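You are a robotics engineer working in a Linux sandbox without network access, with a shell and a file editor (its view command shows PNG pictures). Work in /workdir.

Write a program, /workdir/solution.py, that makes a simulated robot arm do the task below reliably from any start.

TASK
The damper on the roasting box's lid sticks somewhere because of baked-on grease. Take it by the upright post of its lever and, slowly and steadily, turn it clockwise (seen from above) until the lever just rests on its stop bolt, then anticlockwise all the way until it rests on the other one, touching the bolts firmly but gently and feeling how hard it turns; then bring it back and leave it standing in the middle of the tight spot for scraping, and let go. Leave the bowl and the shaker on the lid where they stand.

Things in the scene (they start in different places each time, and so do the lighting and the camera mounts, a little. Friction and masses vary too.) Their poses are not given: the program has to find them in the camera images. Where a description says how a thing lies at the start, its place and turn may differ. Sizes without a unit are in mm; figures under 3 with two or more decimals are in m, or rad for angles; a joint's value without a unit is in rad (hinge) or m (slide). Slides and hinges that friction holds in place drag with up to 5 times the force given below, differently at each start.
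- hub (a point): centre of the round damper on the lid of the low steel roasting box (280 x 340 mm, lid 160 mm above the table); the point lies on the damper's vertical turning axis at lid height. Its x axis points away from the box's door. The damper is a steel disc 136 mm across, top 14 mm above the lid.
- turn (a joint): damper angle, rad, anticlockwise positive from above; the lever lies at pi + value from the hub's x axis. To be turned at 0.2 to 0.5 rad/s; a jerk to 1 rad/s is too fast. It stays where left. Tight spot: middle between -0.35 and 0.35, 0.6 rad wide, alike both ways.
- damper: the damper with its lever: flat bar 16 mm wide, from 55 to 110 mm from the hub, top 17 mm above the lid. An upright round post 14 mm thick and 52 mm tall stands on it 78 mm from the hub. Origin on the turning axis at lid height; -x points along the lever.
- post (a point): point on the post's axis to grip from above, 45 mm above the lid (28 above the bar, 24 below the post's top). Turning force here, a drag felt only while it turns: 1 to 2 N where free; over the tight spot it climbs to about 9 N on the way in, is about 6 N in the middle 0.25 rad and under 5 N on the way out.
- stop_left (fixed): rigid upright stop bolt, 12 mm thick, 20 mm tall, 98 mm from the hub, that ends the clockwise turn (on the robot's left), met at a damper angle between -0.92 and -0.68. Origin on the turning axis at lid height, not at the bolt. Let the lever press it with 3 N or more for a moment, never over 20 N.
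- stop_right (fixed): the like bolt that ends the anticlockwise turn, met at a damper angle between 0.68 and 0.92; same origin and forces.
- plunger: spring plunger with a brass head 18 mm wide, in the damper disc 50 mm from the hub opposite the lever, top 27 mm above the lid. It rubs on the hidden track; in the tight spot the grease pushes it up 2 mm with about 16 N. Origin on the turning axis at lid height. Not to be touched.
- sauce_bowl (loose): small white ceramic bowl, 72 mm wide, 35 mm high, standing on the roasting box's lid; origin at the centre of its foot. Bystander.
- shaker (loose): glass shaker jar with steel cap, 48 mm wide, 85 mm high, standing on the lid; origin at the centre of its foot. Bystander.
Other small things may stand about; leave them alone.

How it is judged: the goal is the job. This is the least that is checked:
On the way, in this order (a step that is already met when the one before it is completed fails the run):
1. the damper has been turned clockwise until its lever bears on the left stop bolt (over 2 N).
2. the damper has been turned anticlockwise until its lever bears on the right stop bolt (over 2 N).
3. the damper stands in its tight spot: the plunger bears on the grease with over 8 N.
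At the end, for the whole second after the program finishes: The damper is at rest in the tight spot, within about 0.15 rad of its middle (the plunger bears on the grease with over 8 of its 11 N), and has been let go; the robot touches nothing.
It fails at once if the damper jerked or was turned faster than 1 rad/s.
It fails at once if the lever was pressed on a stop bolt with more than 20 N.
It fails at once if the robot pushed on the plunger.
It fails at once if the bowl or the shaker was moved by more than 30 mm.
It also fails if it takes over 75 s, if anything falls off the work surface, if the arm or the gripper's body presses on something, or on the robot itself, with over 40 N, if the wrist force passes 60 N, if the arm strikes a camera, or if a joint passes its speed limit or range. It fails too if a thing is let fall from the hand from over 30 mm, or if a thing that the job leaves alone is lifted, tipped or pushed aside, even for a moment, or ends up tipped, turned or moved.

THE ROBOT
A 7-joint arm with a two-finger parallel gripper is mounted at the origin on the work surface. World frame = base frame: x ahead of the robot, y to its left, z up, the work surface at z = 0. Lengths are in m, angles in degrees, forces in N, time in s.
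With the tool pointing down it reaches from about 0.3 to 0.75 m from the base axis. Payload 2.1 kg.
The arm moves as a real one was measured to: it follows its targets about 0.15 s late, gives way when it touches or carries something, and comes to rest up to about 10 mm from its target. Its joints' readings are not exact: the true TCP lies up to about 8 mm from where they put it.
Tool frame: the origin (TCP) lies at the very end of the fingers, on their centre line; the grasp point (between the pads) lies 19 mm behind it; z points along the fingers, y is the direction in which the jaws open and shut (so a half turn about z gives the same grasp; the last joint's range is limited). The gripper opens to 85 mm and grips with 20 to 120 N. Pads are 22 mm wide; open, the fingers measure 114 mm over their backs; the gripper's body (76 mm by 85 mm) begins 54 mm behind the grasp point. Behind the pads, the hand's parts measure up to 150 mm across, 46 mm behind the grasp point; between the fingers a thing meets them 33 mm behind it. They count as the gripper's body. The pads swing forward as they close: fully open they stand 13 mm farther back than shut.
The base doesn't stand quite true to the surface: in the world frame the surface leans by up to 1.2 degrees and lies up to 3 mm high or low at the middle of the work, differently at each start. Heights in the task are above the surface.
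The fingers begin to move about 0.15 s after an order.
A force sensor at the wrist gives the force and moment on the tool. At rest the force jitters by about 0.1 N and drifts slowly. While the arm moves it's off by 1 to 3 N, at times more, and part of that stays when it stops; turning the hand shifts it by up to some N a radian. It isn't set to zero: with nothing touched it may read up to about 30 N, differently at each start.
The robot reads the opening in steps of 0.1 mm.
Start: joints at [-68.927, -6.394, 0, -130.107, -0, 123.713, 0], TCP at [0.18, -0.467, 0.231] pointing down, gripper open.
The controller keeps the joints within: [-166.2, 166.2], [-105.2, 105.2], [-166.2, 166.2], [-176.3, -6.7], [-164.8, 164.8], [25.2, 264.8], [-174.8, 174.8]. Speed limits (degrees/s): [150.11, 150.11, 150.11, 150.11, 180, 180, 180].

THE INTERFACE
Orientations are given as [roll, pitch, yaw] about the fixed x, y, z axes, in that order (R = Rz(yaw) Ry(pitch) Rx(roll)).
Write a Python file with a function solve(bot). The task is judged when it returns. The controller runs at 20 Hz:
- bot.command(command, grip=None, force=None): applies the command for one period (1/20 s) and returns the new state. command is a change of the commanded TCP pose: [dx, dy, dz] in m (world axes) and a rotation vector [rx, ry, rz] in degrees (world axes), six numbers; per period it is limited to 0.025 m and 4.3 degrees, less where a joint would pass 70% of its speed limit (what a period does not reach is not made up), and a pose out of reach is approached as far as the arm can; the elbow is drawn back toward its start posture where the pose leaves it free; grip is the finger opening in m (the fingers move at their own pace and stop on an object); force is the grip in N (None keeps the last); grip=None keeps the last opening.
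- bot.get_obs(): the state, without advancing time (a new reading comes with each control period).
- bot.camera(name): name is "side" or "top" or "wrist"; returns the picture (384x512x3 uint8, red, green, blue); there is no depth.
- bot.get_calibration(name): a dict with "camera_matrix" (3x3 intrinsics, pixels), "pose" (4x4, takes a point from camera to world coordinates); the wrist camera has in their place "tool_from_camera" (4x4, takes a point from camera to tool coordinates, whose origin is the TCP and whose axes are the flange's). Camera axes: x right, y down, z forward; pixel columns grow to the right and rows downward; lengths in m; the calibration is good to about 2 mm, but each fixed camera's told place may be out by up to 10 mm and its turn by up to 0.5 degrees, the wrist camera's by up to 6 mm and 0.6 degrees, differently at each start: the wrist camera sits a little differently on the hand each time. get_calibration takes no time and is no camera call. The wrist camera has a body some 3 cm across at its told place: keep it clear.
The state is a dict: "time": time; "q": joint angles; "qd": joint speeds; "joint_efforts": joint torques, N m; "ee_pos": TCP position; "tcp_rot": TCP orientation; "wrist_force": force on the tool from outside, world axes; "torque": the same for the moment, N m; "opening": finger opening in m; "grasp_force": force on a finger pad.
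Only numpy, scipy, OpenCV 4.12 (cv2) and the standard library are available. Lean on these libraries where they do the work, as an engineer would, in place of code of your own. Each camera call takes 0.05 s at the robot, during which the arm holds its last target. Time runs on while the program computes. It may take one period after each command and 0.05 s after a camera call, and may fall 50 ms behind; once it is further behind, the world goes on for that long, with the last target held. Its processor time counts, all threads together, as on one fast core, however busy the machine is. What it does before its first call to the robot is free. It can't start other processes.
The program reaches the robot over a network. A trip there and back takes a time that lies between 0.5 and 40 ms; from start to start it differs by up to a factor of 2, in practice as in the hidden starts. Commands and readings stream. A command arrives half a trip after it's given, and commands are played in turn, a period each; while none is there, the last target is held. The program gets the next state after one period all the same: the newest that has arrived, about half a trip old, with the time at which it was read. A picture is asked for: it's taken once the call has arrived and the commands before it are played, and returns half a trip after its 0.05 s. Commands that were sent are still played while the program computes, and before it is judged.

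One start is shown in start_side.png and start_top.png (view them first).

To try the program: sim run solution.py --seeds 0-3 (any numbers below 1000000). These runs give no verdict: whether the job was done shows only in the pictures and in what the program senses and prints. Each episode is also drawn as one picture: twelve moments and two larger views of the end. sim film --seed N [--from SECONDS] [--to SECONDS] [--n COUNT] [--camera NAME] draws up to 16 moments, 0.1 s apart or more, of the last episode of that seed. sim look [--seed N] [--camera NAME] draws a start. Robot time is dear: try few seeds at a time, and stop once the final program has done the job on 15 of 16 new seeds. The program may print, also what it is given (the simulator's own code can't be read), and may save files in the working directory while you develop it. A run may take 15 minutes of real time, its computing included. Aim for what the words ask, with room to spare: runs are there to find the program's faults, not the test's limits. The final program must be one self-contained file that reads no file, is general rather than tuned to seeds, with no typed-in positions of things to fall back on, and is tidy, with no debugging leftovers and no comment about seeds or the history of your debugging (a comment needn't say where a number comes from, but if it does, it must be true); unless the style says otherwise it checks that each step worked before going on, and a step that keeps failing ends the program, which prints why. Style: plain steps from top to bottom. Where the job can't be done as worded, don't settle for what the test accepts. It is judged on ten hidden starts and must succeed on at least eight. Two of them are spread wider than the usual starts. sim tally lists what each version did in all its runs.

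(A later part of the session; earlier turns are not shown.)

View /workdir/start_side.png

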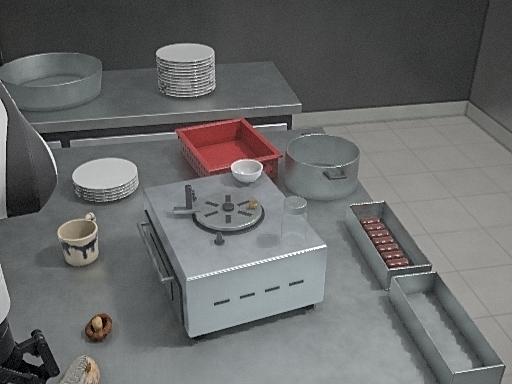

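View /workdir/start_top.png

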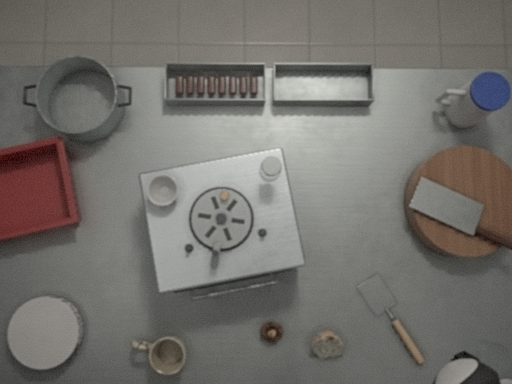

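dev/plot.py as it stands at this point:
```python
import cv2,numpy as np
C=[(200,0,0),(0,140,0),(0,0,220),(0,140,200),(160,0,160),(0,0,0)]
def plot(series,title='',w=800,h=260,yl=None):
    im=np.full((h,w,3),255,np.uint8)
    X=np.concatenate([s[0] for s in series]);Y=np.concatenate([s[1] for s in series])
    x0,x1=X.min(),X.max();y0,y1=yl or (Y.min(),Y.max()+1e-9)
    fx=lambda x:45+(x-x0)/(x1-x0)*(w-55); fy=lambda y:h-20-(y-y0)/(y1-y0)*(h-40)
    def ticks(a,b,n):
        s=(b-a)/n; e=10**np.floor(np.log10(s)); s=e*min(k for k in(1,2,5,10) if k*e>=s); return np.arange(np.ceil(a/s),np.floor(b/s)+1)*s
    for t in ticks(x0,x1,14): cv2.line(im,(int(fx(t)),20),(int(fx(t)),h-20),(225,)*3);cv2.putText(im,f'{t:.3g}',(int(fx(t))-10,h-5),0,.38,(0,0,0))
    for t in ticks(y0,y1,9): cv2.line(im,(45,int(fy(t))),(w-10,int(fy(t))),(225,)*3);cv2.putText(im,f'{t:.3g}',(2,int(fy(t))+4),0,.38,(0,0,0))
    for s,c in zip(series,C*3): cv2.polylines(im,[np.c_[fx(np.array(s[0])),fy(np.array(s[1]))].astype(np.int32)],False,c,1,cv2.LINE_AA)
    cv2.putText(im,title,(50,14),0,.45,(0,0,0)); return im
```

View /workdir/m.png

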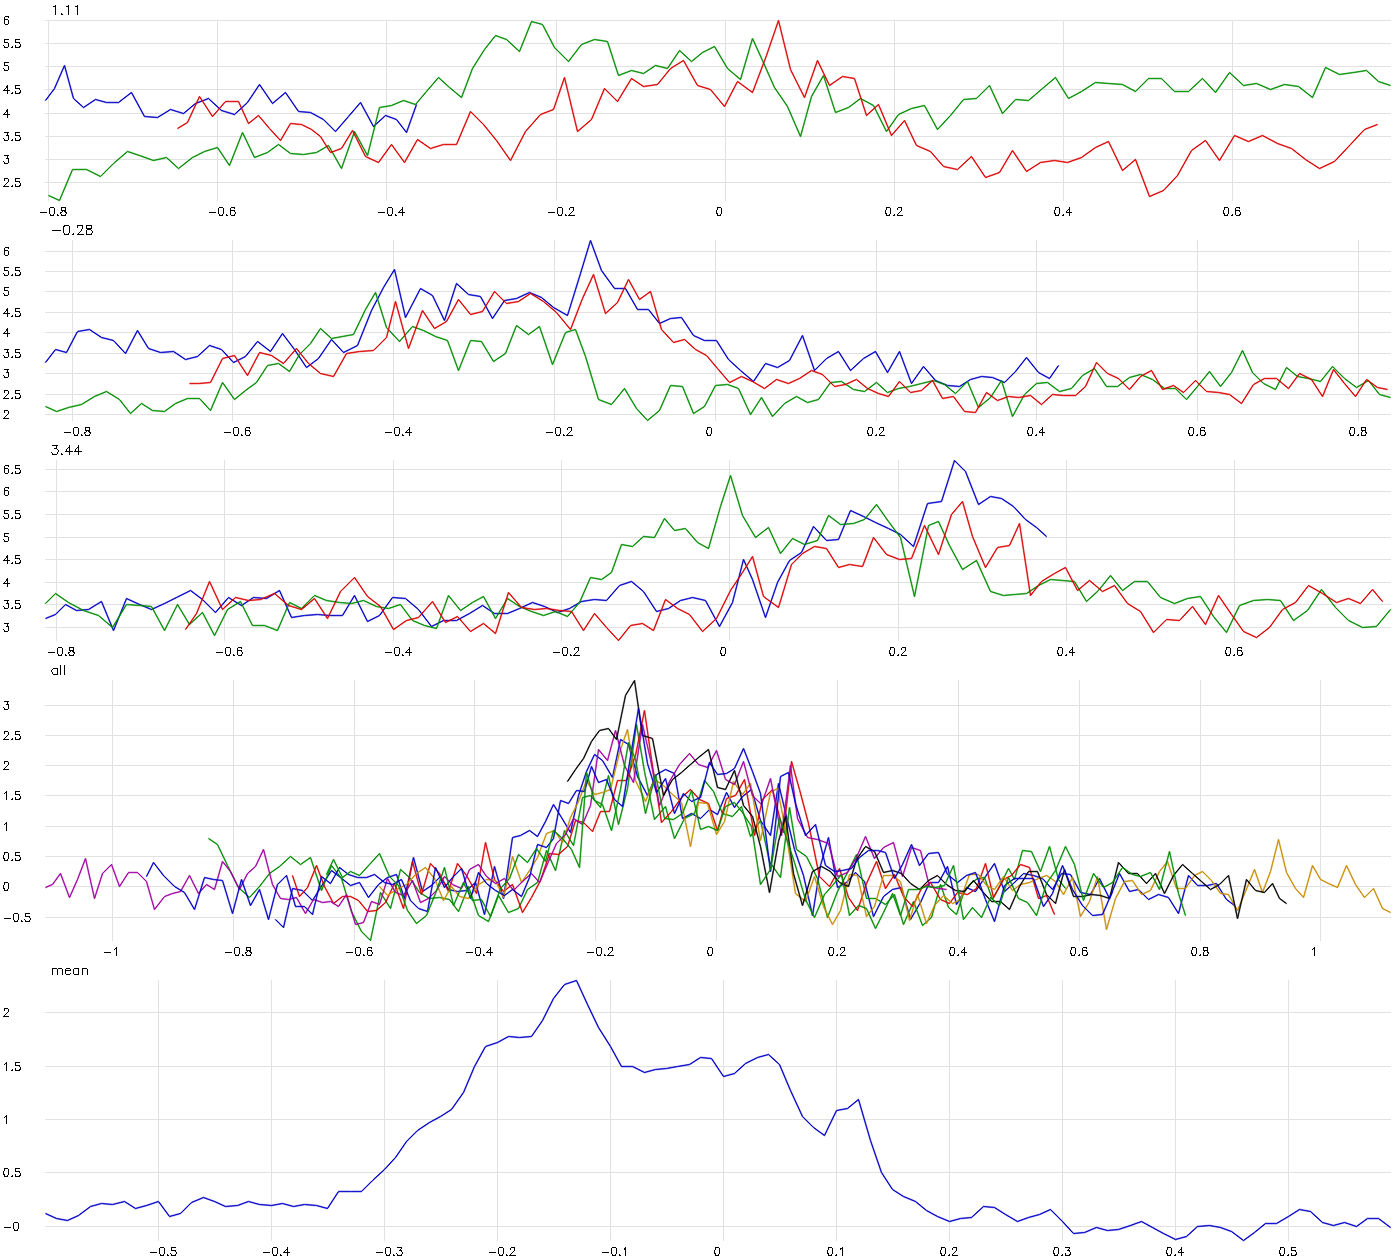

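```bash
cd /workdir; cat > solution.py <<'E'
"""Turn the roasting box's damper to both stop bolts and leave it in its tight spot.

A "heading" is the world direction (rad) from the lever's post to the hub. The hand's
x axis is kept along it, so the jaws close across the lever and turn with it.
The steps of the job are in solve(), at the end.
"""
import cv2
import numpy as np
from scipy.ndimage import map_coordinates
from scipy.optimize import least_squares
from scipy.spatial.transform import Rotation

DT = 0.05
UP = np.array([0.0, 0.0, 1.0])
CLOCKWISE, ANTICLOCKWISE = -1, 1

# The damper (m, rad); heights other than the lid's own are above the lid.
LID_HEIGHT = 0.160
DISC_TOP = 0.014
POST_RADIUS = 0.078
POST_THICKNESS = 0.014
PLUNGER_RADIUS, PLUNGER_TOP = 0.050, 0.027
BOLT_RADIUS = 0.098
BOLT_CLEARANCE = np.arcsin(0.014 / BOLT_RADIUS)  # from lever to bolt when they touch
MIN_TRAVEL, MAX_TRAVEL = 1.28, 1.92              # from stop to stop, with some slack
SLOT_RADIUS, SLOT_LENGTH, SLOT_WIDTH = 0.0383, 0.030, 0.011
SLOT_ANGLES = np.radians(30 + 60 * np.arange(6))
# Shape of the extra drag in the tight spot, against the angle travelled past its middle.
TIGHT_SPOT_SHAPE = ([-0.31, -0.13, -0.10, 0.11, 0.15, 0.30], [0.0, 1.5, 1.0, 1.0, 0.15, 0.0])

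# The handling (m, rad/s, N); forces are those at the post.
LOOK_HEIGHT = 0.124
FINGERTIP_HEIGHT = 0.028
GRIP_FORCE = 40.0
TURN_RATE = 0.28
PRESS_FORCE = 7.5   # on a bolt, on top of the running drag
PRESS_GAIN = 0.03   # rad/s for each N that is missing
JAM_FORCE = 22.0


class StepFailed(Exception):
    """A step did not work; the message says why."""


def direction(angle):
    """Level unit vector(s) at the given angle(s)."""
    return np.stack([np.cos(angle), np.sin(angle), np.zeros_like(angle)], axis=-1)


def hand_down(heading):
    return Rotation.from_euler("xyz", [np.pi, 0, heading])


def wrap(angle):
    return (angle + np.pi) % (2 * np.pi) - np.pi


def transform(position, rotation):
    matrix = np.eye(4)
    matrix[:3, :3], matrix[:3, 3] = rotation.as_matrix(), position
    return matrix


def grip_position(hub, heading):
    """Where the TCP is when the hand holds the post."""
    return hub - POST_RADIUS * direction(heading) + FINGERTIP_HEIGHT * UP


# ---------------------------------------------------------------- seeing

def project(points, intrinsics, camera_pose):
    pixels = (points - camera_pose[:3, 3]) @ camera_pose[:3, :3] @ intrinsics.T
    return pixels[..., :2] / pixels[..., 2:]


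def plan_view(picture, intrinsics, camera_pose, centre, half_size, cell):
    """Log brightness on the level plane through centre (rows along x, columns along y).

    Returns the view and the matrix that takes [column, row, 1] to the world point.
    """
    to_world = np.array([[0, cell, centre[0] - half_size[0]],
                         [cell, 0, centre[1] - half_size[1]],
                         [0, 0, centre[2]],
                         [0, 0, 1]])
    size = [round(2 * half / cell) + 1 for half in half_size[::-1]]
    view = cv2.warpPerspective(cv2.cvtColor(picture, cv2.COLOR_RGB2GRAY),
                               intrinsics @ np.linalg.inv(camera_pose)[:3] @ to_world, size,
                               flags=cv2.INTER_LINEAR | cv2.WARP_INVERSE_MAP,
                               borderMode=cv2.BORDER_REPLICATE)
    return np.log(view.astype(np.float32) + 10), to_world[:3]


def draw_pattern(is_dark, half_size, cell):
    """Plan-view template of the shape given by is_dark(x, y)."""
    half = round(half_size / cell)
    axis = np.arange(-half, half + 1) * cell
    dark = is_dark(*np.meshgrid(axis, axis, indexing="ij"))
    return cv2.GaussianBlur(1 - dark.astype(np.float32), (0, 0), 0.9)


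def in_slot(x, y, angle, radius=0.0):
    along = x * np.cos(angle) + y * np.sin(angle) - radius
    across = y * np.cos(angle) - x * np.sin(angle)
    return (abs(along) < SLOT_LENGTH / 2) & (abs(across) < SLOT_WIDTH / 2)


def damper_pattern(heading, cell):
    """The six slots, the boss at the centre and the dark ring round the disc."""
    def is_dark(x, y):
        radius = np.hypot(x, y)
        slots = [in_slot(x, y, heading + angle, SLOT_RADIUS) for angle in SLOT_ANGLES]
        return np.any(slots, axis=0) | (radius < 0.012) | (abs(radius - 0.072) < 0.004)
    return draw_pattern(is_dark, 0.080, cell)


def best_match(view, pattern):
    """Score and sub-pixel [column, row] of the pattern's centre in the view."""
    scores = cv2.matchTemplate(view, pattern, cv2.TM_CCOEFF_NORMED)
    _, score, _, (column, row) = cv2.minMaxLoc(scores)
    place = np.array([column, row]) + (len(pattern) - 1) / 2
    for axis, line in enumerate((scores[row, column - 1:column + 2], scores[row - 1:row + 2, column])):
        if len(line) == 3:
            place[axis] += (line[2] - line[0]) / (2 * (2 * line[1] - line[0] - line[2]) + 1e-9)
    return score, place


def match_damper(picture, intrinsics, camera_pose, centre, half_size, headings):
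    """Score, disc centre and heading of the best fit of the damper's pattern."""
    cell = 0.002
    view, to_world = plan_view(picture, intrinsics, camera_pose, centre, half_size, cell)
    matches = [(*best_match(view, damper_pattern(heading, cell)), heading) for heading in headings]
    score, place, heading = max(matches, key=lambda match: match[0])
    return score, to_world @ [*place, 1], heading


def find_damper_from_above(bot):
    """Rough hub and heading from the top camera, searching the table ahead of the robot."""
    calibration = bot.get_calibration("top")
    camera = np.array(calibration["camera_matrix"]), np.array(calibration["pose"])
    for _ in range(3):
        picture = bot.camera("top")
        score, centre, heading = match_damper(picture, *camera, (0.55, 0, LID_HEIGHT + DISC_TOP),
                                              (0.35, 0.55), np.radians(np.arange(0, 60, 5)))
        hub = centre - DISC_TOP * UP
        # The slots repeat every sixth of a turn; the brass plunger tells which sixth it is.
        headings = heading + np.arange(6) * np.pi / 3
        columns, rows = project(hub + PLUNGER_RADIUS * direction(headings) + PLUNGER_TOP * UP, *camera).T
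        colour = cv2.GaussianBlur(picture.astype(np.float32), (0, 0), 1.5)
        yellow = map_coordinates((colour[..., 0] - colour[..., 2]) / (colour.sum(axis=2) + 30),
                                 [rows, columns], order=1)
        if score > 0.4 and yellow.max() - np.median(yellow) > 0.025:
            return hub, wrap(headings[yellow.argmax()])
    raise StepFailed("the top camera does not show the damper and its plunger")


class WristCamera:
    """Measures the damper from close by, and corrects its own mount while it does so."""

    def __init__(self, bot):
        calibration = bot.get_calibration("wrist")
        self.intrinsics = np.array(calibration["camera_matrix"])
        self.mount = np.array(calibration["tool_from_camera"])

    def find_slots(self, picture, hand, hub, heading):
        """Numbers and pixels of the slots that the picture shows clearly."""
        camera = self.intrinsics, hand @ self.mount
        _, centre, heading = match_damper(picture, *camera, hub + DISC_TOP * UP, (0.125, 0.125),
                                          heading + np.radians(np.arange(-21, 22, 3)))
        cell = 0.0005
        numbers, pixels = [], []
        for number, angle in enumerate(heading + SLOT_ANGLES):
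            view, to_world = plan_view(picture, *camera, centre + SLOT_RADIUS * direction(angle),
                                       (0.026, 0.026), cell)
            score, place = best_match(view, draw_pattern(lambda x, y: in_slot(x, y, angle), 0.018, cell))
            if score > 0.6:
                numbers.append(number)
                pixels.append(project(to_world @ [*place, 1], *camera))
        return numbers, np.array(pixels)

    def locate_damper(self, shots, hub, heading):
        """Hub and heading that best explain the slots in the (picture, hand pose) shots, or None."""
        sightings = [(hand, *self.find_slots(picture, hand, hub, heading)) for picture, hand in shots]
        if any(len(numbers) < 4 for _, numbers, _ in sightings):
            return None
        # How far each unknown may be off: hub, lean of the lid, heading, mount place, mount turn.
        spread = np.array([0.03, 0.03, 0.01, 0.012, 0.012, 0.3] + [0.0035] * 3 + [0.006] * 3)

        def unpack(x):
            x = x * spread
            return (hub + x[:3], Rotation.from_rotvec([*x[3:5], 0]), heading + x[5],
                    self.mount @ transform(x[6:9], Rotation.from_rotvec(x[9:])))

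        def pixel_errors(x):
            new_hub, lean, new_heading, mount = unpack(x)
            slots = new_hub + lean.apply(SLOT_RADIUS * direction(new_heading + SLOT_ANGLES) + DISC_TOP * UP)
            return np.concatenate([project(slots[numbers], self.intrinsics, hand @ mount) - pixels
                                   for hand, numbers, pixels in sightings])

        fit = least_squares(lambda x: np.r_[pixel_errors(x).ravel() / 0.5, x], np.zeros(len(spread)),
                            loss="soft_l1", f_scale=2.0)
        if np.median(np.linalg.norm(pixel_errors(fit.x), axis=1)) > 1.5:
            return None
        new_hub, _, new_heading, self.mount = unpack(fit.x)
        return new_hub, new_heading

    def locate_stops(self, picture, hand, hub, heading):
        """Headings at which the lever should meet the left and the right bolt, or None."""
        cell = 0.001
        view, _ = plan_view(picture, self.intrinsics, hand @ self.mount, hub + 0.003 * UP, (0.13, 0.13), cell)
        scores = cv2.matchTemplate(view, draw_pattern(lambda x, y: np.hypot(x, y) < 0.009, 0.014, cell),
                                   cv2.TM_CCOEFF_NORMED)
        turns = np.arange(0, MAX_TRAVEL, 0.005)

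        def bolt_scores(sense):
            offsets = -BOLT_RADIUS * direction(heading + sense * (turns + BOLT_CLEARANCE))[:, :2]
            return map_coordinates(scores, ((len(scores) - 1) / 2 + offsets / cell).T, order=1)

        left, right = bolt_scores(CLOCKWISE), bolt_scores(ANTICLOCKWISE)
        travel = np.add.outer(turns, turns)
        pairs = np.where((travel > MIN_TRAVEL) & (travel < MAX_TRAVEL), np.add.outer(left, right), -np.inf)
        i, j = np.unravel_index(pairs.argmax(), pairs.shape)
        if min(left[i], right[j]) < 0.4:
            return None
        return heading - turns[i], heading + turns[j]


# ---------------------------------------------------------------- moving

class Arm:
    """Keeps the commanded pose and the latest readings."""

    def __init__(self, bot):
        self.bot = bot
        self.wrench_zero = np.zeros(6)
        self.read(bot.get_obs())
        self.target_position, self.target_rotation = self.position, self.rotation
        self.zero_wrench()

    def read(self, state):
        self.position = np.array(state["ee_pos"])
        self.rotation = Rotation.from_euler("xyz", state["tcp_rot"], degrees=True)
        self.wrench = np.r_[state["wrist_force"], state["torque"]] - self.wrench_zero
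        self.opening, self.grasp_force = state["opening"], state["grasp_force"]

    def send(self, position, rotation, **grip):
        turn = (rotation * self.target_rotation.inv()).as_rotvec(degrees=True)
        self.read(self.bot.command([*(position - self.target_position), *turn], **grip))
        self.target_position, self.target_rotation = position, rotation

    def hold(self, seconds, **grip):
        for _ in range(round(seconds / DT)):
            self.send(self.target_position, self.target_rotation, **grip)

    def zero_wrench(self):
        readings = []
        for _ in range(8):
            self.hold(DT)
            readings.append(self.wrench)
        self.wrench_zero = self.wrench_zero + np.mean(readings, axis=0)

    def move(self, position, rotation, seconds, max_force=20.0):
        """Glide to the pose in a straight line; fail if the hand meets something."""
        start_position, start_rotation = self.target_position, self.target_rotation
        turn = (rotation * start_rotation.inv()).as_rotvec()
        for phase in np.linspace(0, np.pi, round(seconds / DT) + 1)[1:]:
            share = (1 - np.cos(phase)) / 2
            self.send(start_position + share * (position - start_position),
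                      Rotation.from_rotvec(share * turn) * start_rotation)
            if np.linalg.norm(self.wrench[:3]) > max_force:
                raise StepFailed("the hand met something on its way")

    def rise(self, height, max_force=20.0):
        self.move(self.target_position + height * UP, self.target_rotation, 1.2, max_force)

    def settle(self, position, rotation, tolerance):
        """Shift the target until the hand, which friction holds back, really is at the pose."""
        self.hold(0.25)
        for _ in range(60):
            miss = position - self.position
            turn = (rotation * self.rotation.inv()).as_rotvec()
            if np.linalg.norm(miss) < tolerance and np.linalg.norm(turn) < 0.012:
                return
            self.send(self.target_position + 0.12 * miss, Rotation.from_rotvec(0.1 * turn) * self.target_rotation)
        if np.linalg.norm(position - self.position) > 3 * tolerance:
            raise StepFailed("the hand does not come to rest where it should")

    def take_shot(self):
        """A wrist picture, taken at rest, and the hand's pose."""
        self.hold(0.6)
        picture = self.bot.camera("wrist")
        self.read(self.bot.get_obs())
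        return picture, transform(self.position, self.rotation)


class Lever:
    """Turns the gripped post round the hub and records how hard it turns."""

    def __init__(self, arm, hub, heading, sweeps):
        self.arm, self.hub, self.sweeps = arm, hub, sweeps
        self.heading = self.target_heading = heading
        self.recent_headings = [heading] * 4
        self.rate = self.speed = self.load = 0.0
        self.position_offset = arm.target_position - grip_position(hub, heading)
        self.rotation_offset = arm.target_rotation * hand_down(heading).inv()

    def step(self, rate):
        """Turn for one period, giving way to side forces and to twist on the post."""
        arm = self.arm
        self.rate = np.clip(rate, min(self.rate, 0) - 0.04, max(self.rate, 0) + 0.04)
        self.target_heading += self.rate * DT
        tangent = direction(self.heading - np.pi / 2)
        side_force = arm.wrench[:3] - (arm.wrench[:3] @ tangent) * tangent
        self.position_offset = self.position_offset + 0.002 * side_force * DT
        self.rotation_offset = Rotation.from_rotvec(0.1 * self.twist() * DT * UP) * self.rotation_offset
        arm.send(grip_position(self.hub, self.target_heading) + self.position_offset,
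                 self.rotation_offset * hand_down(self.target_heading))

        spoke = arm.position - self.hub
        self.heading += wrap(np.arctan2(-spoke[1], -spoke[0]) - self.heading)
        self.recent_headings = self.recent_headings[1:] + [self.heading]
        self.speed = (self.heading - self.recent_headings[0]) / (3 * DT)
        # The jaws both push and twist the post: the load is the whole moment, as a force there.
        self.load = -(np.cross(spoke, arm.wrench[:3])[2] + self.twist()) / POST_RADIUS
        if abs(arm.opening - POST_THICKNESS) > 0.005:
            raise StepFailed("the post slipped out of the jaws")
        if abs(self.load) > JAM_FORCE:
            raise StepFailed("the damper is jammed")

    def twist(self):
        return -self.arm.wrench[3:] @ self.arm.rotation.apply(UP)

    def turn_to_stop(self, sense, expected):
        """Turn until the lever rests on the bolt with a steady light force; return that heading."""
        sweep, pressed = [], 0
        self.sweeps.append((sense, sweep))
        for _ in range(round(14 / DT)):
            running_drag = np.median([drag for _, drag in sweep[-15:]]) if sweep else 6.0
            extra = sense * self.load - running_drag
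            if sense * (expected - self.heading) < 0.12 or extra > PRESS_FORCE:
                self.step(sense * min(PRESS_GAIN * (PRESS_FORCE - extra), TURN_RATE))
            else:
                self.step(sense * TURN_RATE)
            if sense * self.speed > 0.08:
                sweep.append((self.heading, sense * self.load))
            pressed = pressed + 1 if extra > PRESS_FORCE - 1.5 and abs(self.speed) < 0.03 else 0
            if pressed * DT >= 0.4:
                if abs(self.heading - expected) > 0.15:
                    raise StepFailed("the lever stopped where no bolt was seen")
                return self.heading
        raise StepFailed("the lever did not come to rest on its stop bolt")

    def turn_to(self, goal):
        """Turn to the heading and come to rest there."""
        sense, sweep = np.sign(goal - self.heading), []
        self.sweeps.append((sense, sweep))
        for _ in range(round(12 / DT)):
            # The arm runs on for a moment after its target has stopped.
            remaining = sense * (goal - self.heading - 0.15 * self.speed)
            if remaining < 0.005:
                for _ in range(8):
                    self.step(0.0)
                return
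            self.step(sense * min(0.1 + 3 * remaining, TURN_RATE))
            if sense * self.speed > 0.08:
                sweep.append((self.heading, sense * self.load))
        raise StepFailed("the damper did not reach the heading it was turned to")


def fit_tight_spot(sweeps, left, right):
    """Heading of the tight spot's middle from the drag felt so far, or None if it is not clear."""
    number, sense, heading, drag = np.array(
        [(number, sense, heading, drag) for number, (sense, sweep) in enumerate(sweeps)
         for heading, drag in sweep if left + 0.04 < heading < right - 0.04]).T
    # Besides the tight spot there is each sweep's own running drag, and the force sensor's
    # zero, which wanders as the hand turns and does not reverse with the sense of turning.
    background = np.column_stack([number == n for n in np.unique(number)]
                                 + [sense * np.cos(heading), sense * np.sin(heading)])
    basis, _ = np.linalg.qr(background)
    middles = np.arange(left + 0.28, right - 0.28, 0.005)
    shapes = np.interp(sense * (heading - middles[:, None]), *TIGHT_SPOT_SHAPE)
    shapes -= shapes @ basis @ basis.T
    drag = drag - basis @ (basis.T @ drag)
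    sizes = np.linalg.norm(shapes, axis=1)
    best = np.argmax(shapes @ drag / sizes)
    height = shapes[best] @ drag / sizes[best] ** 2
    height_error = np.std(drag - height * shapes[best]) / sizes[best]
    print(f"Tight spot: {middles[best] - left:.3f} rad from the left stop, "
          f"{height:.2f} +- {height_error:.2f} N of extra drag.")
    return middles[best] if height > 6 * height_error else None


# ---------------------------------------------------------------- the job

def survey(arm, camera, hub, heading):
    """Exact hub, heading and stops. Turning the hand between shots reveals the camera's mount."""
    for swing in (0.8, 0.6):
        shots = []
        for turn in (-swing, swing, 0.0):
            arm.move(hub + LOOK_HEIGHT * UP, hand_down(heading + turn), 1.5 if turn > 0 else 1.0)
            shots.append(arm.take_shot())
        found = camera.locate_damper(shots, hub, heading)
        stops = found and camera.locate_stops(*shots[-1], *found)
        if stops:
            return *found, stops
    raise StepFailed("the wrist camera does not show the damper's slots and stop bolts")


def look_again(arm, camera, hub, heading):
    """The heading at which the damper stands, seen from above with the hand clear of it."""
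    for height in (LOOK_HEIGHT, LOOK_HEIGHT + 0.02):
        arm.move(hub + height * UP, hand_down(heading), 1.2)
        found = camera.locate_damper([arm.take_shot()], hub, heading)
        if found:
            return found[1]
    raise StepFailed("the wrist camera does not show where the damper stands")


def take_post(arm, camera, hub, heading, sweeps):
    """Grip the post from above, closing slowly so that the damper is not jerked."""
    for _ in range(2):
        grip, above = grip_position(hub, heading), 0.06
        arm.hold(DT, grip=0.055, force=20.0)
        arm.move(grip + above * UP, hand_down(heading), 1.2)
        arm.settle(grip + above * UP, hand_down(heading), 0.002)
        arm.zero_wrench()
        arm.rise(-above, max_force=10.0)
        arm.settle(grip, hand_down(heading), 0.001)
        arm.hold(0.5, grip=0.030)
        arm.zero_wrench()
        for opening in np.arange(0.030, 0.008, -0.0005):
            arm.hold(DT, grip=opening)
        arm.hold(0.4, grip=0.0, force=GRIP_FORCE)
        if abs(arm.opening - POST_THICKNESS) < 0.004 and arm.grasp_force > GRIP_FORCE / 2:
            return Lever(arm, hub, heading, sweeps)
        let_go(arm)
        heading = look_again(arm, camera, hub, heading)
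    raise StepFailed("the jaws do not get hold of the post")


def feel_for_tight_spot(lever, left, right):
    """The tight spot's middle; sweeps over the track again while the drag does not show it."""
    middle = fit_tight_spot(lever.sweeps, left, right)
    for far_end in (left + 0.08, right - 0.08):
        if middle is None:
            lever.turn_to(far_end)
            middle = fit_tight_spot(lever.sweeps, left, right)
    if middle is None:
        raise StepFailed("no tight spot can be felt")
    return middle


def bring_to_tight_spot(lever, left, right):
    """Turn to the tight spot's middle until the drag felt on the way there confirms it."""
    middle = feel_for_tight_spot(lever, left, right)
    for _ in range(3):
        lever.turn_to(middle)
        middle = feel_for_tight_spot(lever, left, right)
        if abs(lever.heading - middle) < 0.035:
            return middle
    raise StepFailed("the damper does not come to rest in the middle of the tight spot")


def let_go(arm):
    arm.hold(0.6, grip=0.060)
    arm.rise(0.08, max_force=30.0)
    arm.hold(DT, grip=0.085)


def solve(bot):
    arm, camera, sweeps = Arm(bot), WristCamera(bot), []
    try:
        # 1. Find the damper roughly, go above it and measure it closely.
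        hub, heading = find_damper_from_above(bot)
        arm.rise(0.10)
        arm.move(hub + (LOOK_HEIGHT + 0.04) * UP, hand_down(heading - 0.8), 3.0)
        hub, heading, (left, right) = survey(arm, camera, hub, heading)

        # 2. Take the post.
        lever = take_post(arm, camera, hub, heading, sweeps)

        # 3. Turn clockwise to the left bolt, then anticlockwise to the right one.
        left = lever.turn_to_stop(CLOCKWISE, left)
        right = lever.turn_to_stop(ANTICLOCKWISE, right)
        print(f"Touched both stop bolts, {right - left:.3f} rad apart.")

        # 4. Bring it to the middle of the tight spot, let go, and see that it stayed there.
        for tries_left in (1, 0):
            middle = bring_to_tight_spot(lever, left, right)
            let_go(arm)
            heading = look_again(arm, camera, hub, lever.heading)
            if abs(heading - middle) < 0.08:
                print(f"Done: the damper stands {heading - middle:+.3f} rad from the tight spot's middle.")
                return
            if tries_left:
                lever = take_post(arm, camera, hub, heading, sweeps)
        raise StepFailed("the damper does not stay in the tight spot when it is let go")
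    except StepFailed as failure:
        print(f"Stopped: {failure}.")
        arm.hold(0.6, grip=0.060)
        arm.move(arm.position + 0.08 * UP, arm.rotation, 1.5, max_force=np.inf)
E
cat > dev/wrap.py <<'E'

import pickle
LOG=[];INFO={}
_solve=solve
_step=Lever.step
def step(self,rate):
    _step(self,rate); a=self.arm
    LOG.append((a.bot.states[-1]['time'],self.heading,self.load,self.rate,a.wrench[:3]@direction(self.heading),a.wrench[2],self.twist(),np.hypot(*(a.position-self.hub)[:2]),(a.position-self.hub)[2],self.target_heading))
Lever.step=step
_survey=survey
def survey(arm,camera,hub,heading):
    r=_survey(arm,camera,hub,heading); INFO.update(survey=r,mount=camera.mount.copy()); print('survey',r[0],np.round([r[1],*r[2]],3)); return r
_fit=fit_tight_spot
def fit_tight_spot(sweeps,left,right):
    r=_fit(sweeps,left,right); INFO.update(sweeps=sweeps,left=left,right=right,mid=r); return r
class _Spy:
    def __init__(s,b): s.b=b; s.states=[]; s.pics=[]
    def command(s,c,**k):
        o=s.b.command(c,**k); s.states.append(dict(o,cmd=list(c),**{'k_'+a:b for a,b in k.items()})); return o
    def get_obs(s): return s.b.get_obs()
    def get_calibration(s,n): return s.b.get_calibration(n)
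    def camera(s,n):
        p=s.b.camera(n); s.pics.append((n,p,s.b.get_obs())); return p
def solve(bot):
    np.set_printoptions(precision=4,suppress=True,linewidth=150)
    s=_Spy(bot); tag='%.3f'%bot.get_obs()['wrist_force'][0]
    try: _solve(s)
    finally:
        L=np.array(LOG)
        if len(L): print('max load %.1f max speed %.2f'%(abs(L[:,2]).max(),abs(np.diff(L[:,1])/np.maximum(np.diff(L[:,0]),.05)).max()))
        print('tag',tag)
        pickle.dump(dict(states=s.states,pics=s.pics,log=LOG,info=INFO,cal={n:bot.get_calibration(n) for n in ('top','wrist','side')}),open(f'data/s_{tag}.pkl','wb'))
E
cat > dev/a7.py <<'E'
import pickle,sys,cv2,glob,os,numpy as np
from plot import plot
R=[]
fs=sorted(glob.glob('data/s_*'),key=os.path.getmtime)[-int(sys.argv[1]):]
for f in fs:
    d=pickle.load(open(f,'rb')); I=d['info']; t,a,ld,rate,fr,fz,tw,r,z,c=np.array(d['log']).T; m=I['mid']
    W=1900//len(fs) if len(fs)<=4 else 475
    P=[plot([(np.array(s)[:,0]-m,np.array(s)[:,1]) for _,s in I['sweeps'] if len(s)>1],f[7:-4]+' drag vs angle-mid',W,260),
      plot([(t,np.gradient(a,t)),(t,rate)],'speed',W,200),plot([(t,ld),(t,fr),(t,fz),(t,tw/.078)],'load fr fz twist',W,260)]
    R.append(np.vstack(P))
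while len(R)>4 and len(R)%4: R.append(R[0]*0)
cv2.imwrite('m.png',np.vstack([np.hstack(R[i:i+4]) for i in range(0,len(R),4)]))
E
cat solution.py dev/wrap.py > dev/p3.py; sim run dev/p3.py --seeds 3-6; python3 dev/a7.py 4
```

View /workdir/m.png

```text
seed 3: ran (40.63 s, 0.17 s of it while the program computed)
  peaks (forces smoothed over 0.04 s; joint_speed as a share of its limit): {'wrist_N': 8.62, 'joint_speed': 0.48}
  printed:
    survey [0.5611 0.0598 0.1641] [ 0.342 -0.868  0.742]
    Touched both stop bolts, 1.621 rad apart.
    Tight spot: 0.945 rad from the left stop, 1.58 +- 0.13 N of extra drag.
    Tight spot: 0.955 rad from the left stop, 1.50 +- 0.10 N of extra drag.
    Done: the damper stands +0.016 rad from the tight spot's middle.
    max load 13.6 max speed 0.32
    tag 3.436
seed 4: ran (42.41 s)
  peaks (forces smoothed over 0.04 s; joint_speed as a share of its limit): {'wrist_N': 8.87, 'joint_speed': 0.47}
  printed:
    survey [0.5124 0.0998 0.1621] [ 0.386 -0.829  0.731]
    Touched both stop bolts, 1.581 rad apart.
    Tight spot: 0.565 rad from the left stop, 1.61 +- 0.16 N of extra drag.
    Tight spot: 0.565 rad from the left stop, 1.48 +- 0.12 N of extra drag.
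    Done: the damper stands +0.023 rad from the tight spot's middle.
    max load 16.7 max speed 0.31
    tag -8.514
seed 5: ran (38.18 s, 0.12 s of it while the program computed)
  peaks (forces smoothed over 0.04 s; joint_speed as a share of its limit): {'wrist_N': 8.11, 'joint_speed': 0.48}
  printed:
    survey [0.5844 0.0032 0.1606] [ 0.063 -0.587  1.028]
    Touched both stop bolts, 1.645 rad apart.
    Tight spot: 0.880 rad from the left stop, 1.60 +- 0.09 N of extra drag.
    Tight spot: 0.895 rad from the left stop, 1.48 +- 0.06 N of extra drag.
    Done: the damper stands -0.005 rad from the tight spot's middle.
    max load 8.0 max speed 0.35
    tag 1.710
seed 6: ran (39.19 s, 0.08 s of it while the program computed)
  peaks (forces smoothed over 0.04 s; joint_speed as a share of its limit): {'wrist_N': 8.58, 'joint_speed': 0.47}
  printed:
    survey [ 0.505  -0.1026  0.1699] [-0.35  -0.65   0.915]
    Touched both stop bolts, 1.613 rad apart.
    Tight spot: 0.555 rad from the left stop, 1.48 +- 0.16 N of extra drag.
    Tight spot: 0.595 rad from the left stop, 1.48 +- 0.09 N of extra drag.
    Tight spot: 0.595 rad from the left stop, 1.48 +- 0.09 N of extra drag.
    Done: the damper stands +0.027 rad from the tight spot's middle.
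    max load 14.2 max speed 0.31
    tag -3.855
seed 3 drawn, picture: /workdir/pics/film_11_3.png
seed 4 drawn, picture: /workdir/pics/film_11_4.png
seed 5 drawn, picture: /workdir/pics/film_11_5.png
seed 6 drawn, picture: /workdir/pics/film_11_6.png
4 run
```

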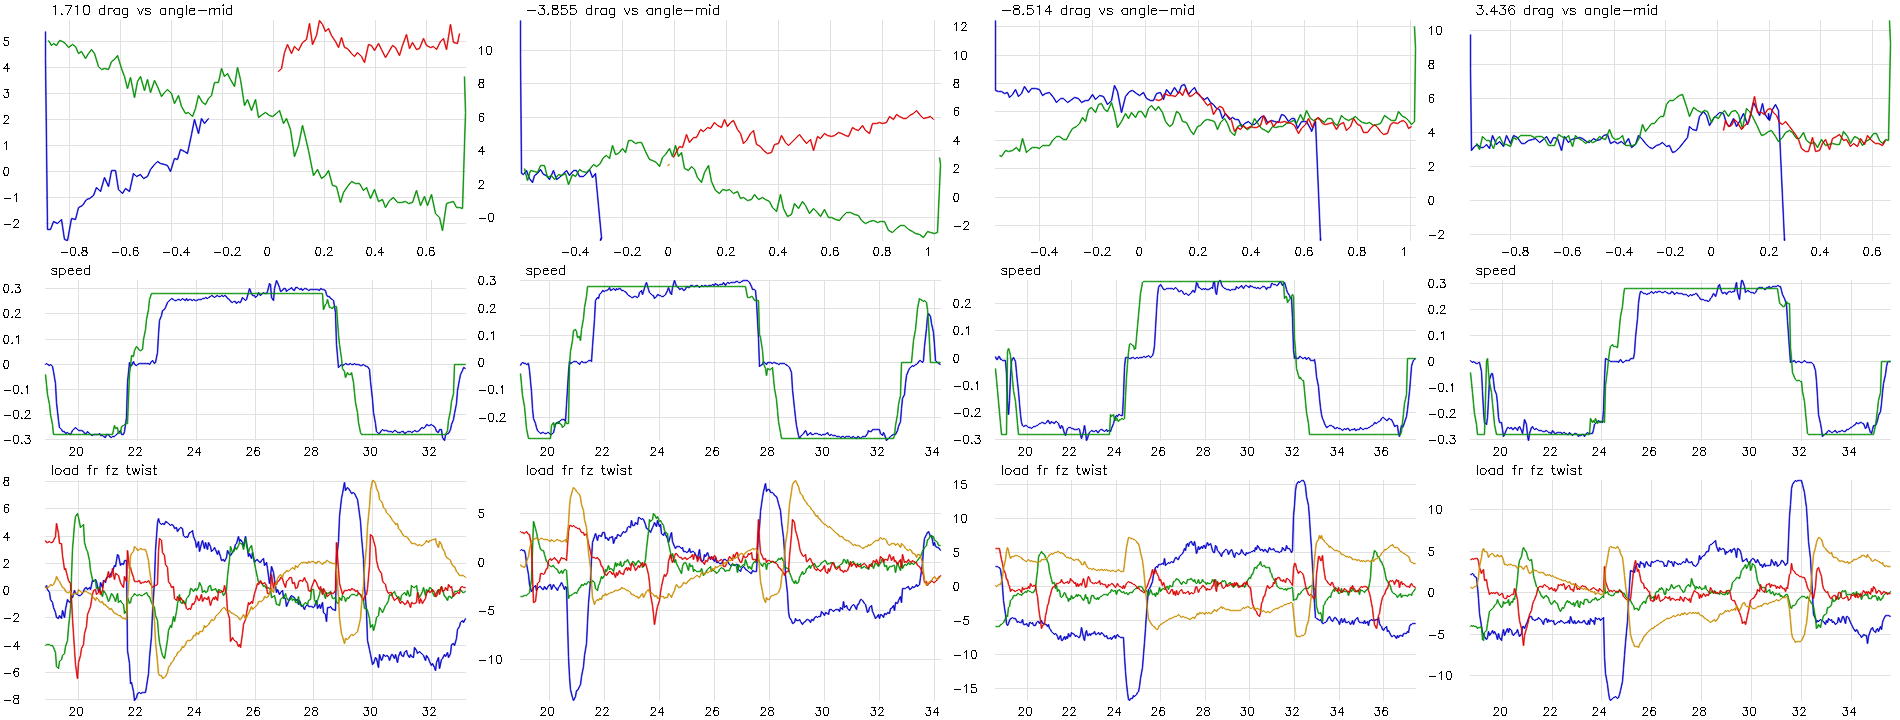

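```bash
cd /workdir; python3 - <<'E'
s=open('solution.py').read()
old=s[s.index("            running_drag = np.median("):s.index("            if sense * self.speed > 0.08:\n                sweep.append((self.heading, sense * self.load))\n            pressed")]
new='''            under_way = len(sweep) >= 8
            running_drag = np.median([drag for _, drag in sweep[-15:]]) if under_way else FIRST_DRAG_GUESS
            extra = sense * self.load - running_drag
            feeling = sense * (expected - self.heading) < 0.12 or (under_way and extra > PRESS_FORCE - 1.5)
            self.step(sense * (min(PRESS_GAIN * (PRESS_FORCE - extra), TURN_RATE) if feeling else TURN_RATE))
'''
s=s.replace(old,new)
s=s.replace('''            pressed = pressed + 1 if extra > PRESS_FORCE - 1.5 and abs(self.speed) < 0.03 else 0
''','''            resting = feeling and extra > PRESS_FORCE - 1.5 and abs(self.speed) < 0.03
            pressed = pressed + 1 if resting else 0
''')
s=s.replace('''PRESS_FORCE = 7.5   # on a bolt, on top of the running drag
PRESS_GAIN = 0.03   # rad/s for each N that is missing
JAM_FORCE = 22.0''','''FIRST_DRAG_GUESS = 6.0  # stands in for the running drag until that has been felt
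PRESS_FORCE = 7.0       # on a bolt, on top of the running drag
PRESS_GAIN = 0.033      # rad/s for each N that is missing
JAM_FORCE = 28.0''').replace("TURN_RATE = 0.28","TURN_RATE = 0.29").replace("0.15 * self.speed","0.05 * self.speed")
open('solution.py','w').write(s)
E
cat > dev/a8.py <<'E'
import sys,pickle,glob,os; sys.path.insert(0,'.')
from solution import *
out=[]
for f in sorted(glob.glob('data/s_*'),key=os.path.getmtime)[-int(sys.argv[1]):]:
    d=pickle.load(open(f,'rb')); I=d['info']; hub,h0,_=I['survey']
    class B: get_calibration=lambda s,n:d['cal'][n]
    res=[];row=[]
    for (n,p,o),h in ((d['pics'][3],h0),(d['pics'][-1],I['mid'])):
        c=WristCamera(B()); c.mount=I['mount']; T=transform(o['ee_pos'],Rotation.from_euler('xyz',o['tcp_rot'],degrees=True))
        hb,hd=c.locate_damper([(p,T)],hub,h); cam=T@c.mount
        g=np.arange(-.02,.02,.0002); U,V=np.meshgrid(g,g,indexing='ij')
        P=hb+(PLUNGER_RADIUS+U[...,None])*direction(hd)+V[...,None]*direction(hd+np.pi/2)+PLUNGER_TOP*UP
        px=project(P,c.intrinsics,cam).astype(np.float32); v=cv2.remap(p,px[...,0],px[...,1],cv2.INTER_CUBIC); fl=cv2.GaussianBlur(v.astype(np.float32),(0,0),2)
        y=(fl[...,0]-fl[...,2])[:,85:115].mean(1); top=y[105:125].mean(); far=y[175:].mean(); k=115+np.argmax(y[115:]<(top+far)/2)
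        edge=g[k-1]+.0002*(y[k-1]-(top+far)/2)/(y[k-1]-y[k])-.009
        r=hb+.059*direction(hd)+PLUNGER_TOP*UP-cam[:3,3]
        res.append(edge*abs(r[2])/np.hypot(*r[:2])*1e3); row.append(v[...,::-1])
    print(f[7:-4],'start %+.2f from mid; plunger height start %+.1f end %+.1f rise %+.1f mm'%(h0-I['mid'],*res,res[1]-res[0]),'hub z %.4f'%hub[2])
    out.append(np.vstack(row))
cv2.imwrite('m2.png',np.hstack(out))
E
python3 dev/a8.py 4; sim film --seed 6 --from 14 --to 37 --n 12 --camera side
```

```text
1.710 start -0.23 from mid; plunger height start -0.3 end +0.4 rise +0.7 mm hub z 0.1606
-3.855 start -0.26 from mid; plunger height start -0.9 end +0.3 rise +1.2 mm hub z 0.1699
-8.514 start +0.68 from mid; plunger height start -1.7 end -0.2 rise +1.4 mm hub z 0.1621
3.436 start +0.28 from mid; plunger height start -0.1 end +0.5 rise +0.6 mm hub z 0.1641
picture: /workdir/pics/part_0_6.png
```

View /workdir/pics/part_0_6.png

```bash
cd /workdir; cat solution.py dev/wrap.py > dev/p3.py; sim run dev/p3.py --seeds 13,17,18,22 | grep -v drawn; python3 dev/a7.py 4; python3 dev/a8.py 4
```

View /workdir/m.png

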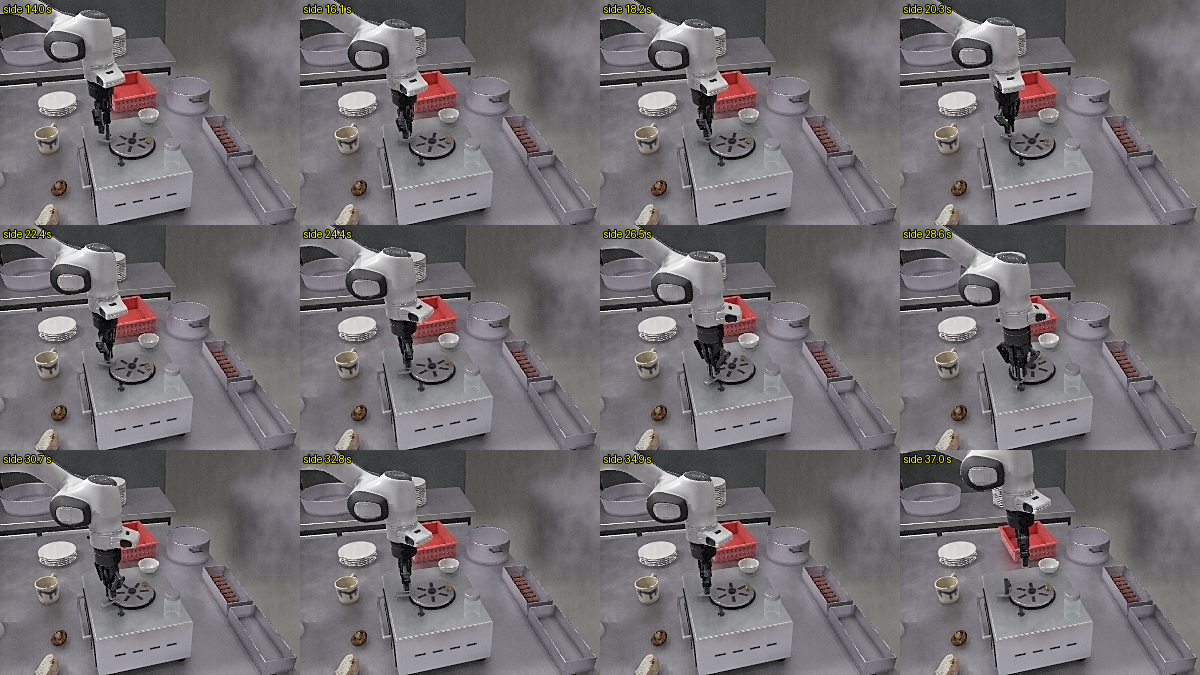

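```text
seed 13: ran (41.58 s, 0.12 s of it while the program computed)
  peaks (forces smoothed over 0.04 s; joint_speed as a share of its limit): {'wrist_N': 7.16, 'joint_speed': 0.48}
  printed:
    survey [0.5575 0.1175 0.1667] [ 0.763 -0.417  1.118]
    Touched both stop bolts, 1.586 rad apart.
    Tight spot: 0.625 rad from the left stop, 1.44 +- 0.06 N of extra drag.
    Tight spot: 0.635 rad from the left stop, 1.44 +- 0.05 N of extra drag.
    Tight spot: 0.635 rad from the left stop, 1.44 +- 0.05 N of extra drag.
    Done: the damper stands +0.040 rad from the tight spot's middle.
    max load 10.8 max speed 0.34
    tag -1.771
seed 17: ran (40.98 s, 0.12 s of it while the program computed)
  peaks (forces smoothed over 0.04 s; joint_speed as a share of its limit): {'wrist_N': 9.22, 'joint_speed': 0.48}
  printed:
    survey [0.5844 0.1118 0.1697] [ 0.907 -0.178  1.427]
    Touched both stop bolts, 1.651 rad apart.
    Tight spot: 0.750 rad from the left stop, 1.38 +- 0.06 N of extra drag.
    Tight spot: 0.760 rad from the left stop, 1.38 +- 0.05 N of extra drag.
    Done: the damper stands -0.022 rad from the tight spot's middle.
    max load 15.7 max speed 0.33
    tag 9.587
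seed 18: ran (35.83 s, 0.07 s of it while the program computed)
  peaks (forces smoothed over 0.04 s; joint_speed as a share of its limit): {'wrist_N': 10.82, 'joint_speed': 0.47}
  printed:
    survey [0.4902 0.1732 0.1684] [-0.377 -0.757  0.713]
    Touched both stop bolts, 1.469 rad apart.
    Tight spot: 0.840 rad from the left stop, 1.39 +- 0.10 N of extra drag.
    Tight spot: 0.850 rad from the left stop, 1.31 +- 0.06 N of extra drag.
    Done: the damper stands -0.017 rad from the tight spot's middle.
    max load 13.1 max speed 0.35
    tag -4.068
seed 22: ran (40.64 s, 0.13 s of it while the program computed)
  peaks (forces smoothed over 0.04 s; joint_speed as a share of its limit): {'wrist_N': 8.46, 'joint_speed': 0.48}
  printed:
    survey [ 0.5968 -0.0808  0.1605] [-0.017 -0.827  0.913]
    Touched both stop bolts, 1.799 rad apart.
    Tight spot: 1.125 rad from the left stop, 1.26 +- 0.21 N of extra drag.
    Tight spot: 1.140 rad from the left stop, 1.53 +- 0.14 N of extra drag.
    Tight spot: 1.140 rad from the left stop, 1.53 +- 0.14 N of extra drag.
    Done: the damper stands +0.049 rad from the tight spot's middle.
    max load 12.4 max speed 0.35
    tag -3.169
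4 run
-4.068 start -0.47 from mid; plunger height start -0.8 end +0.5 rise +1.3 mm hub z 0.1684
-3.169 start -0.27 from mid; plunger height start -1.3 end -0.4 rise +0.9 mm hub z 0.1605
9.587 start +0.36 from mid; plunger height start -1.0 end -0.0 rise +1.0 mm hub z 0.1697
-1.771 start +0.59 from mid; plunger height start -1.6 end -0.4 rise +1.2 mm hub z 0.1667
```

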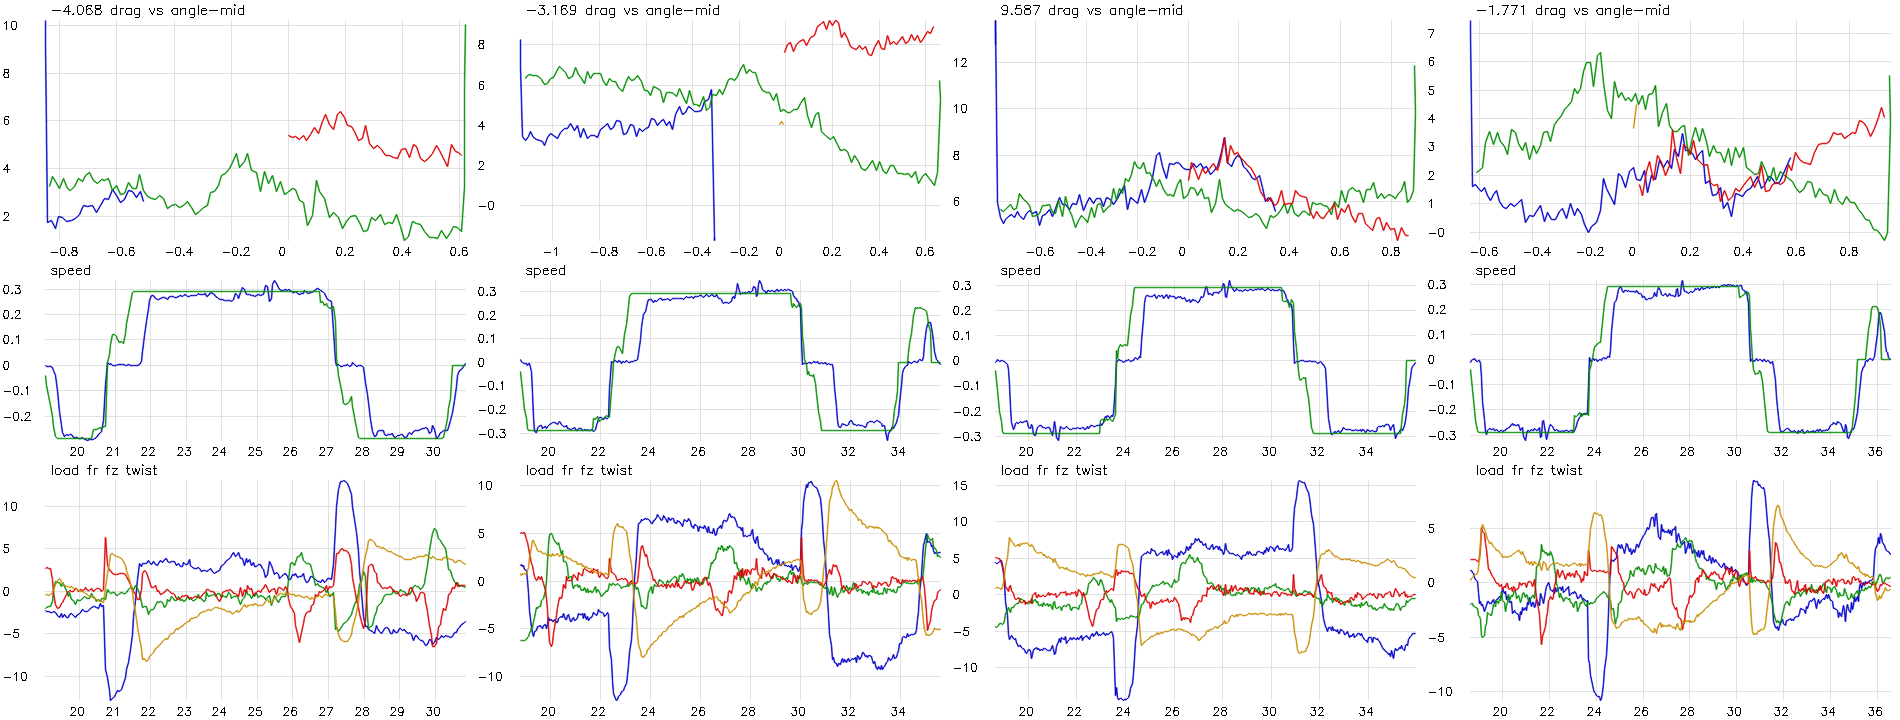

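```bash
cd /workdir; python3 - <<'E'
s=open('solution.py').read()
s=s.replace("0.05 * self.speed","0.11 * self.speed").replace("min(0.1 + 3 * remaining, TURN_RATE)","min(0.07 + 3 * remaining, TURN_RATE)")
s=s.replace('''    number, sense, heading, drag = np.array(
''','''    # The first readings of a sweep and those next to a bolt do not show the running drag.
    number, sense, heading, drag = np.array(
''').replace("for heading, drag in sweep if left","for heading, drag in sweep[3:] if left").replace("abs(lever.heading - middle) < 0.035","abs(lever.heading - middle) < 0.04")
s=s.replace("abs(heading - middle) < 0.08","abs(heading - middle) < 0.09")
open('solution.py','w').write(s)
E
cat > dev/a9.py <<'E'
import sys,pickle,glob,os,io,contextlib; sys.path.insert(0,'.')
from solution import *
import solution
rng=np.random.default_rng(0)
for f in sorted(glob.glob('data/s_*')):
    I=pickle.load(open(f,'rb'))['info']; S=I['sweeps']
    fit_tight_spot(S[:2],I['left'],I['right']); m=fit_tight_spot(S,I['left'],I['right'])
    def trial(extra,noise):
        S2=[(s,[(h,d+extra(s*(h-m))+n) for (h,d),n in zip(w,np.convolve(rng.normal(0,noise,len(w)+2),np.ones(3)/3**.5,'valid'))]) for s,w in S[:3]]
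        with contextlib.redirect_stdout(io.StringIO()): r=fit_tight_spot(S2,I['left'],I['right'])
        return np.nan if r is None else r-m
    e=np.array([trial(lambda u:0,.8) for _ in range(100)])
    print('   noisy: none',np.isnan(e).sum(),'max err %.3f'%np.nanmax(abs(e)),' described profile err %.3f'%trial(lambda u:np.interp(u,[-.3,-.13,-.12,.12,.13,.3],[0,5.3,3,3,3,0]),0),' bump removed:',trial(lambda u:-1.45*np.interp(u,*TIGHT_SPOT_SHAPE),0))
E
python3 dev/a9.py
```

```text
Tight spot: 0.625 rad from the left stop, 1.44 +- 0.06 N of extra drag.
Tight spot: 0.635 rad from the left stop, 1.44 +- 0.05 N of extra drag.
   noisy: none 0 max err 0.050  described profile err 0.000  bump removed: nan
Tight spot: 1.115 rad from the left stop, 1.51 +- 0.08 N of extra drag.
Tight spot: 1.140 rad from the left stop, 1.61 +- 0.06 N of extra drag.
   noisy: none 0 max err 0.080  described profile err 0.005  bump removed: nan
Tight spot: 0.555 rad from the left stop, 1.57 +- 0.08 N of extra drag.
Tight spot: 0.595 rad from the left stop, 1.48 +- 0.05 N of extra drag.
   noisy: none 0 max err 0.095  described profile err 0.005  bump removed: nan
Tight spot: 0.840 rad from the left stop, 1.39 +- 0.10 N of extra drag.
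Tight spot: 0.850 rad from the left stop, 1.31 +- 0.06 N of extra drag.
   noisy: none 5 max err 0.080  described profile err 0.005  bump removed: nan
Tight spot: 0.560 rad from the left stop, 1.32 +- 0.06 N of extra drag.
Tight spot: 0.565 rad from the left stop, 1.34 +- 0.05 N of extra drag.
   noisy: none 0 max err 0.070  described profile err 0.000  bump removed: nan
Tight spot: 0.880 rad from the left stop, 1.57 +- 0.09 N of extra drag.
Tight spot: 0.895 rad from the left stop, 1.46 +- 0.06 N of extra drag.
   noisy: none 1 max err 0.085  described profile err 0.005  bump removed: nan
Tight spot: 0.970 rad from the left stop, 1.50 +- 0.05 N of extra drag.
Tight spot: 0.970 rad from the left stop, 1.50 +- 0.04 N of extra drag.
   noisy: none 0 max err 0.065  described profile err 0.000  bump removed: nan
Tight spot: 0.750 rad from the left stop, 1.37 +- 0.06 N of extra drag.
Tight spot: 0.760 rad from the left stop, 1.38 +- 0.05 N of extra drag.
   noisy: none 0 max err 0.050  described profile err 0.000  bump removed: nan
```

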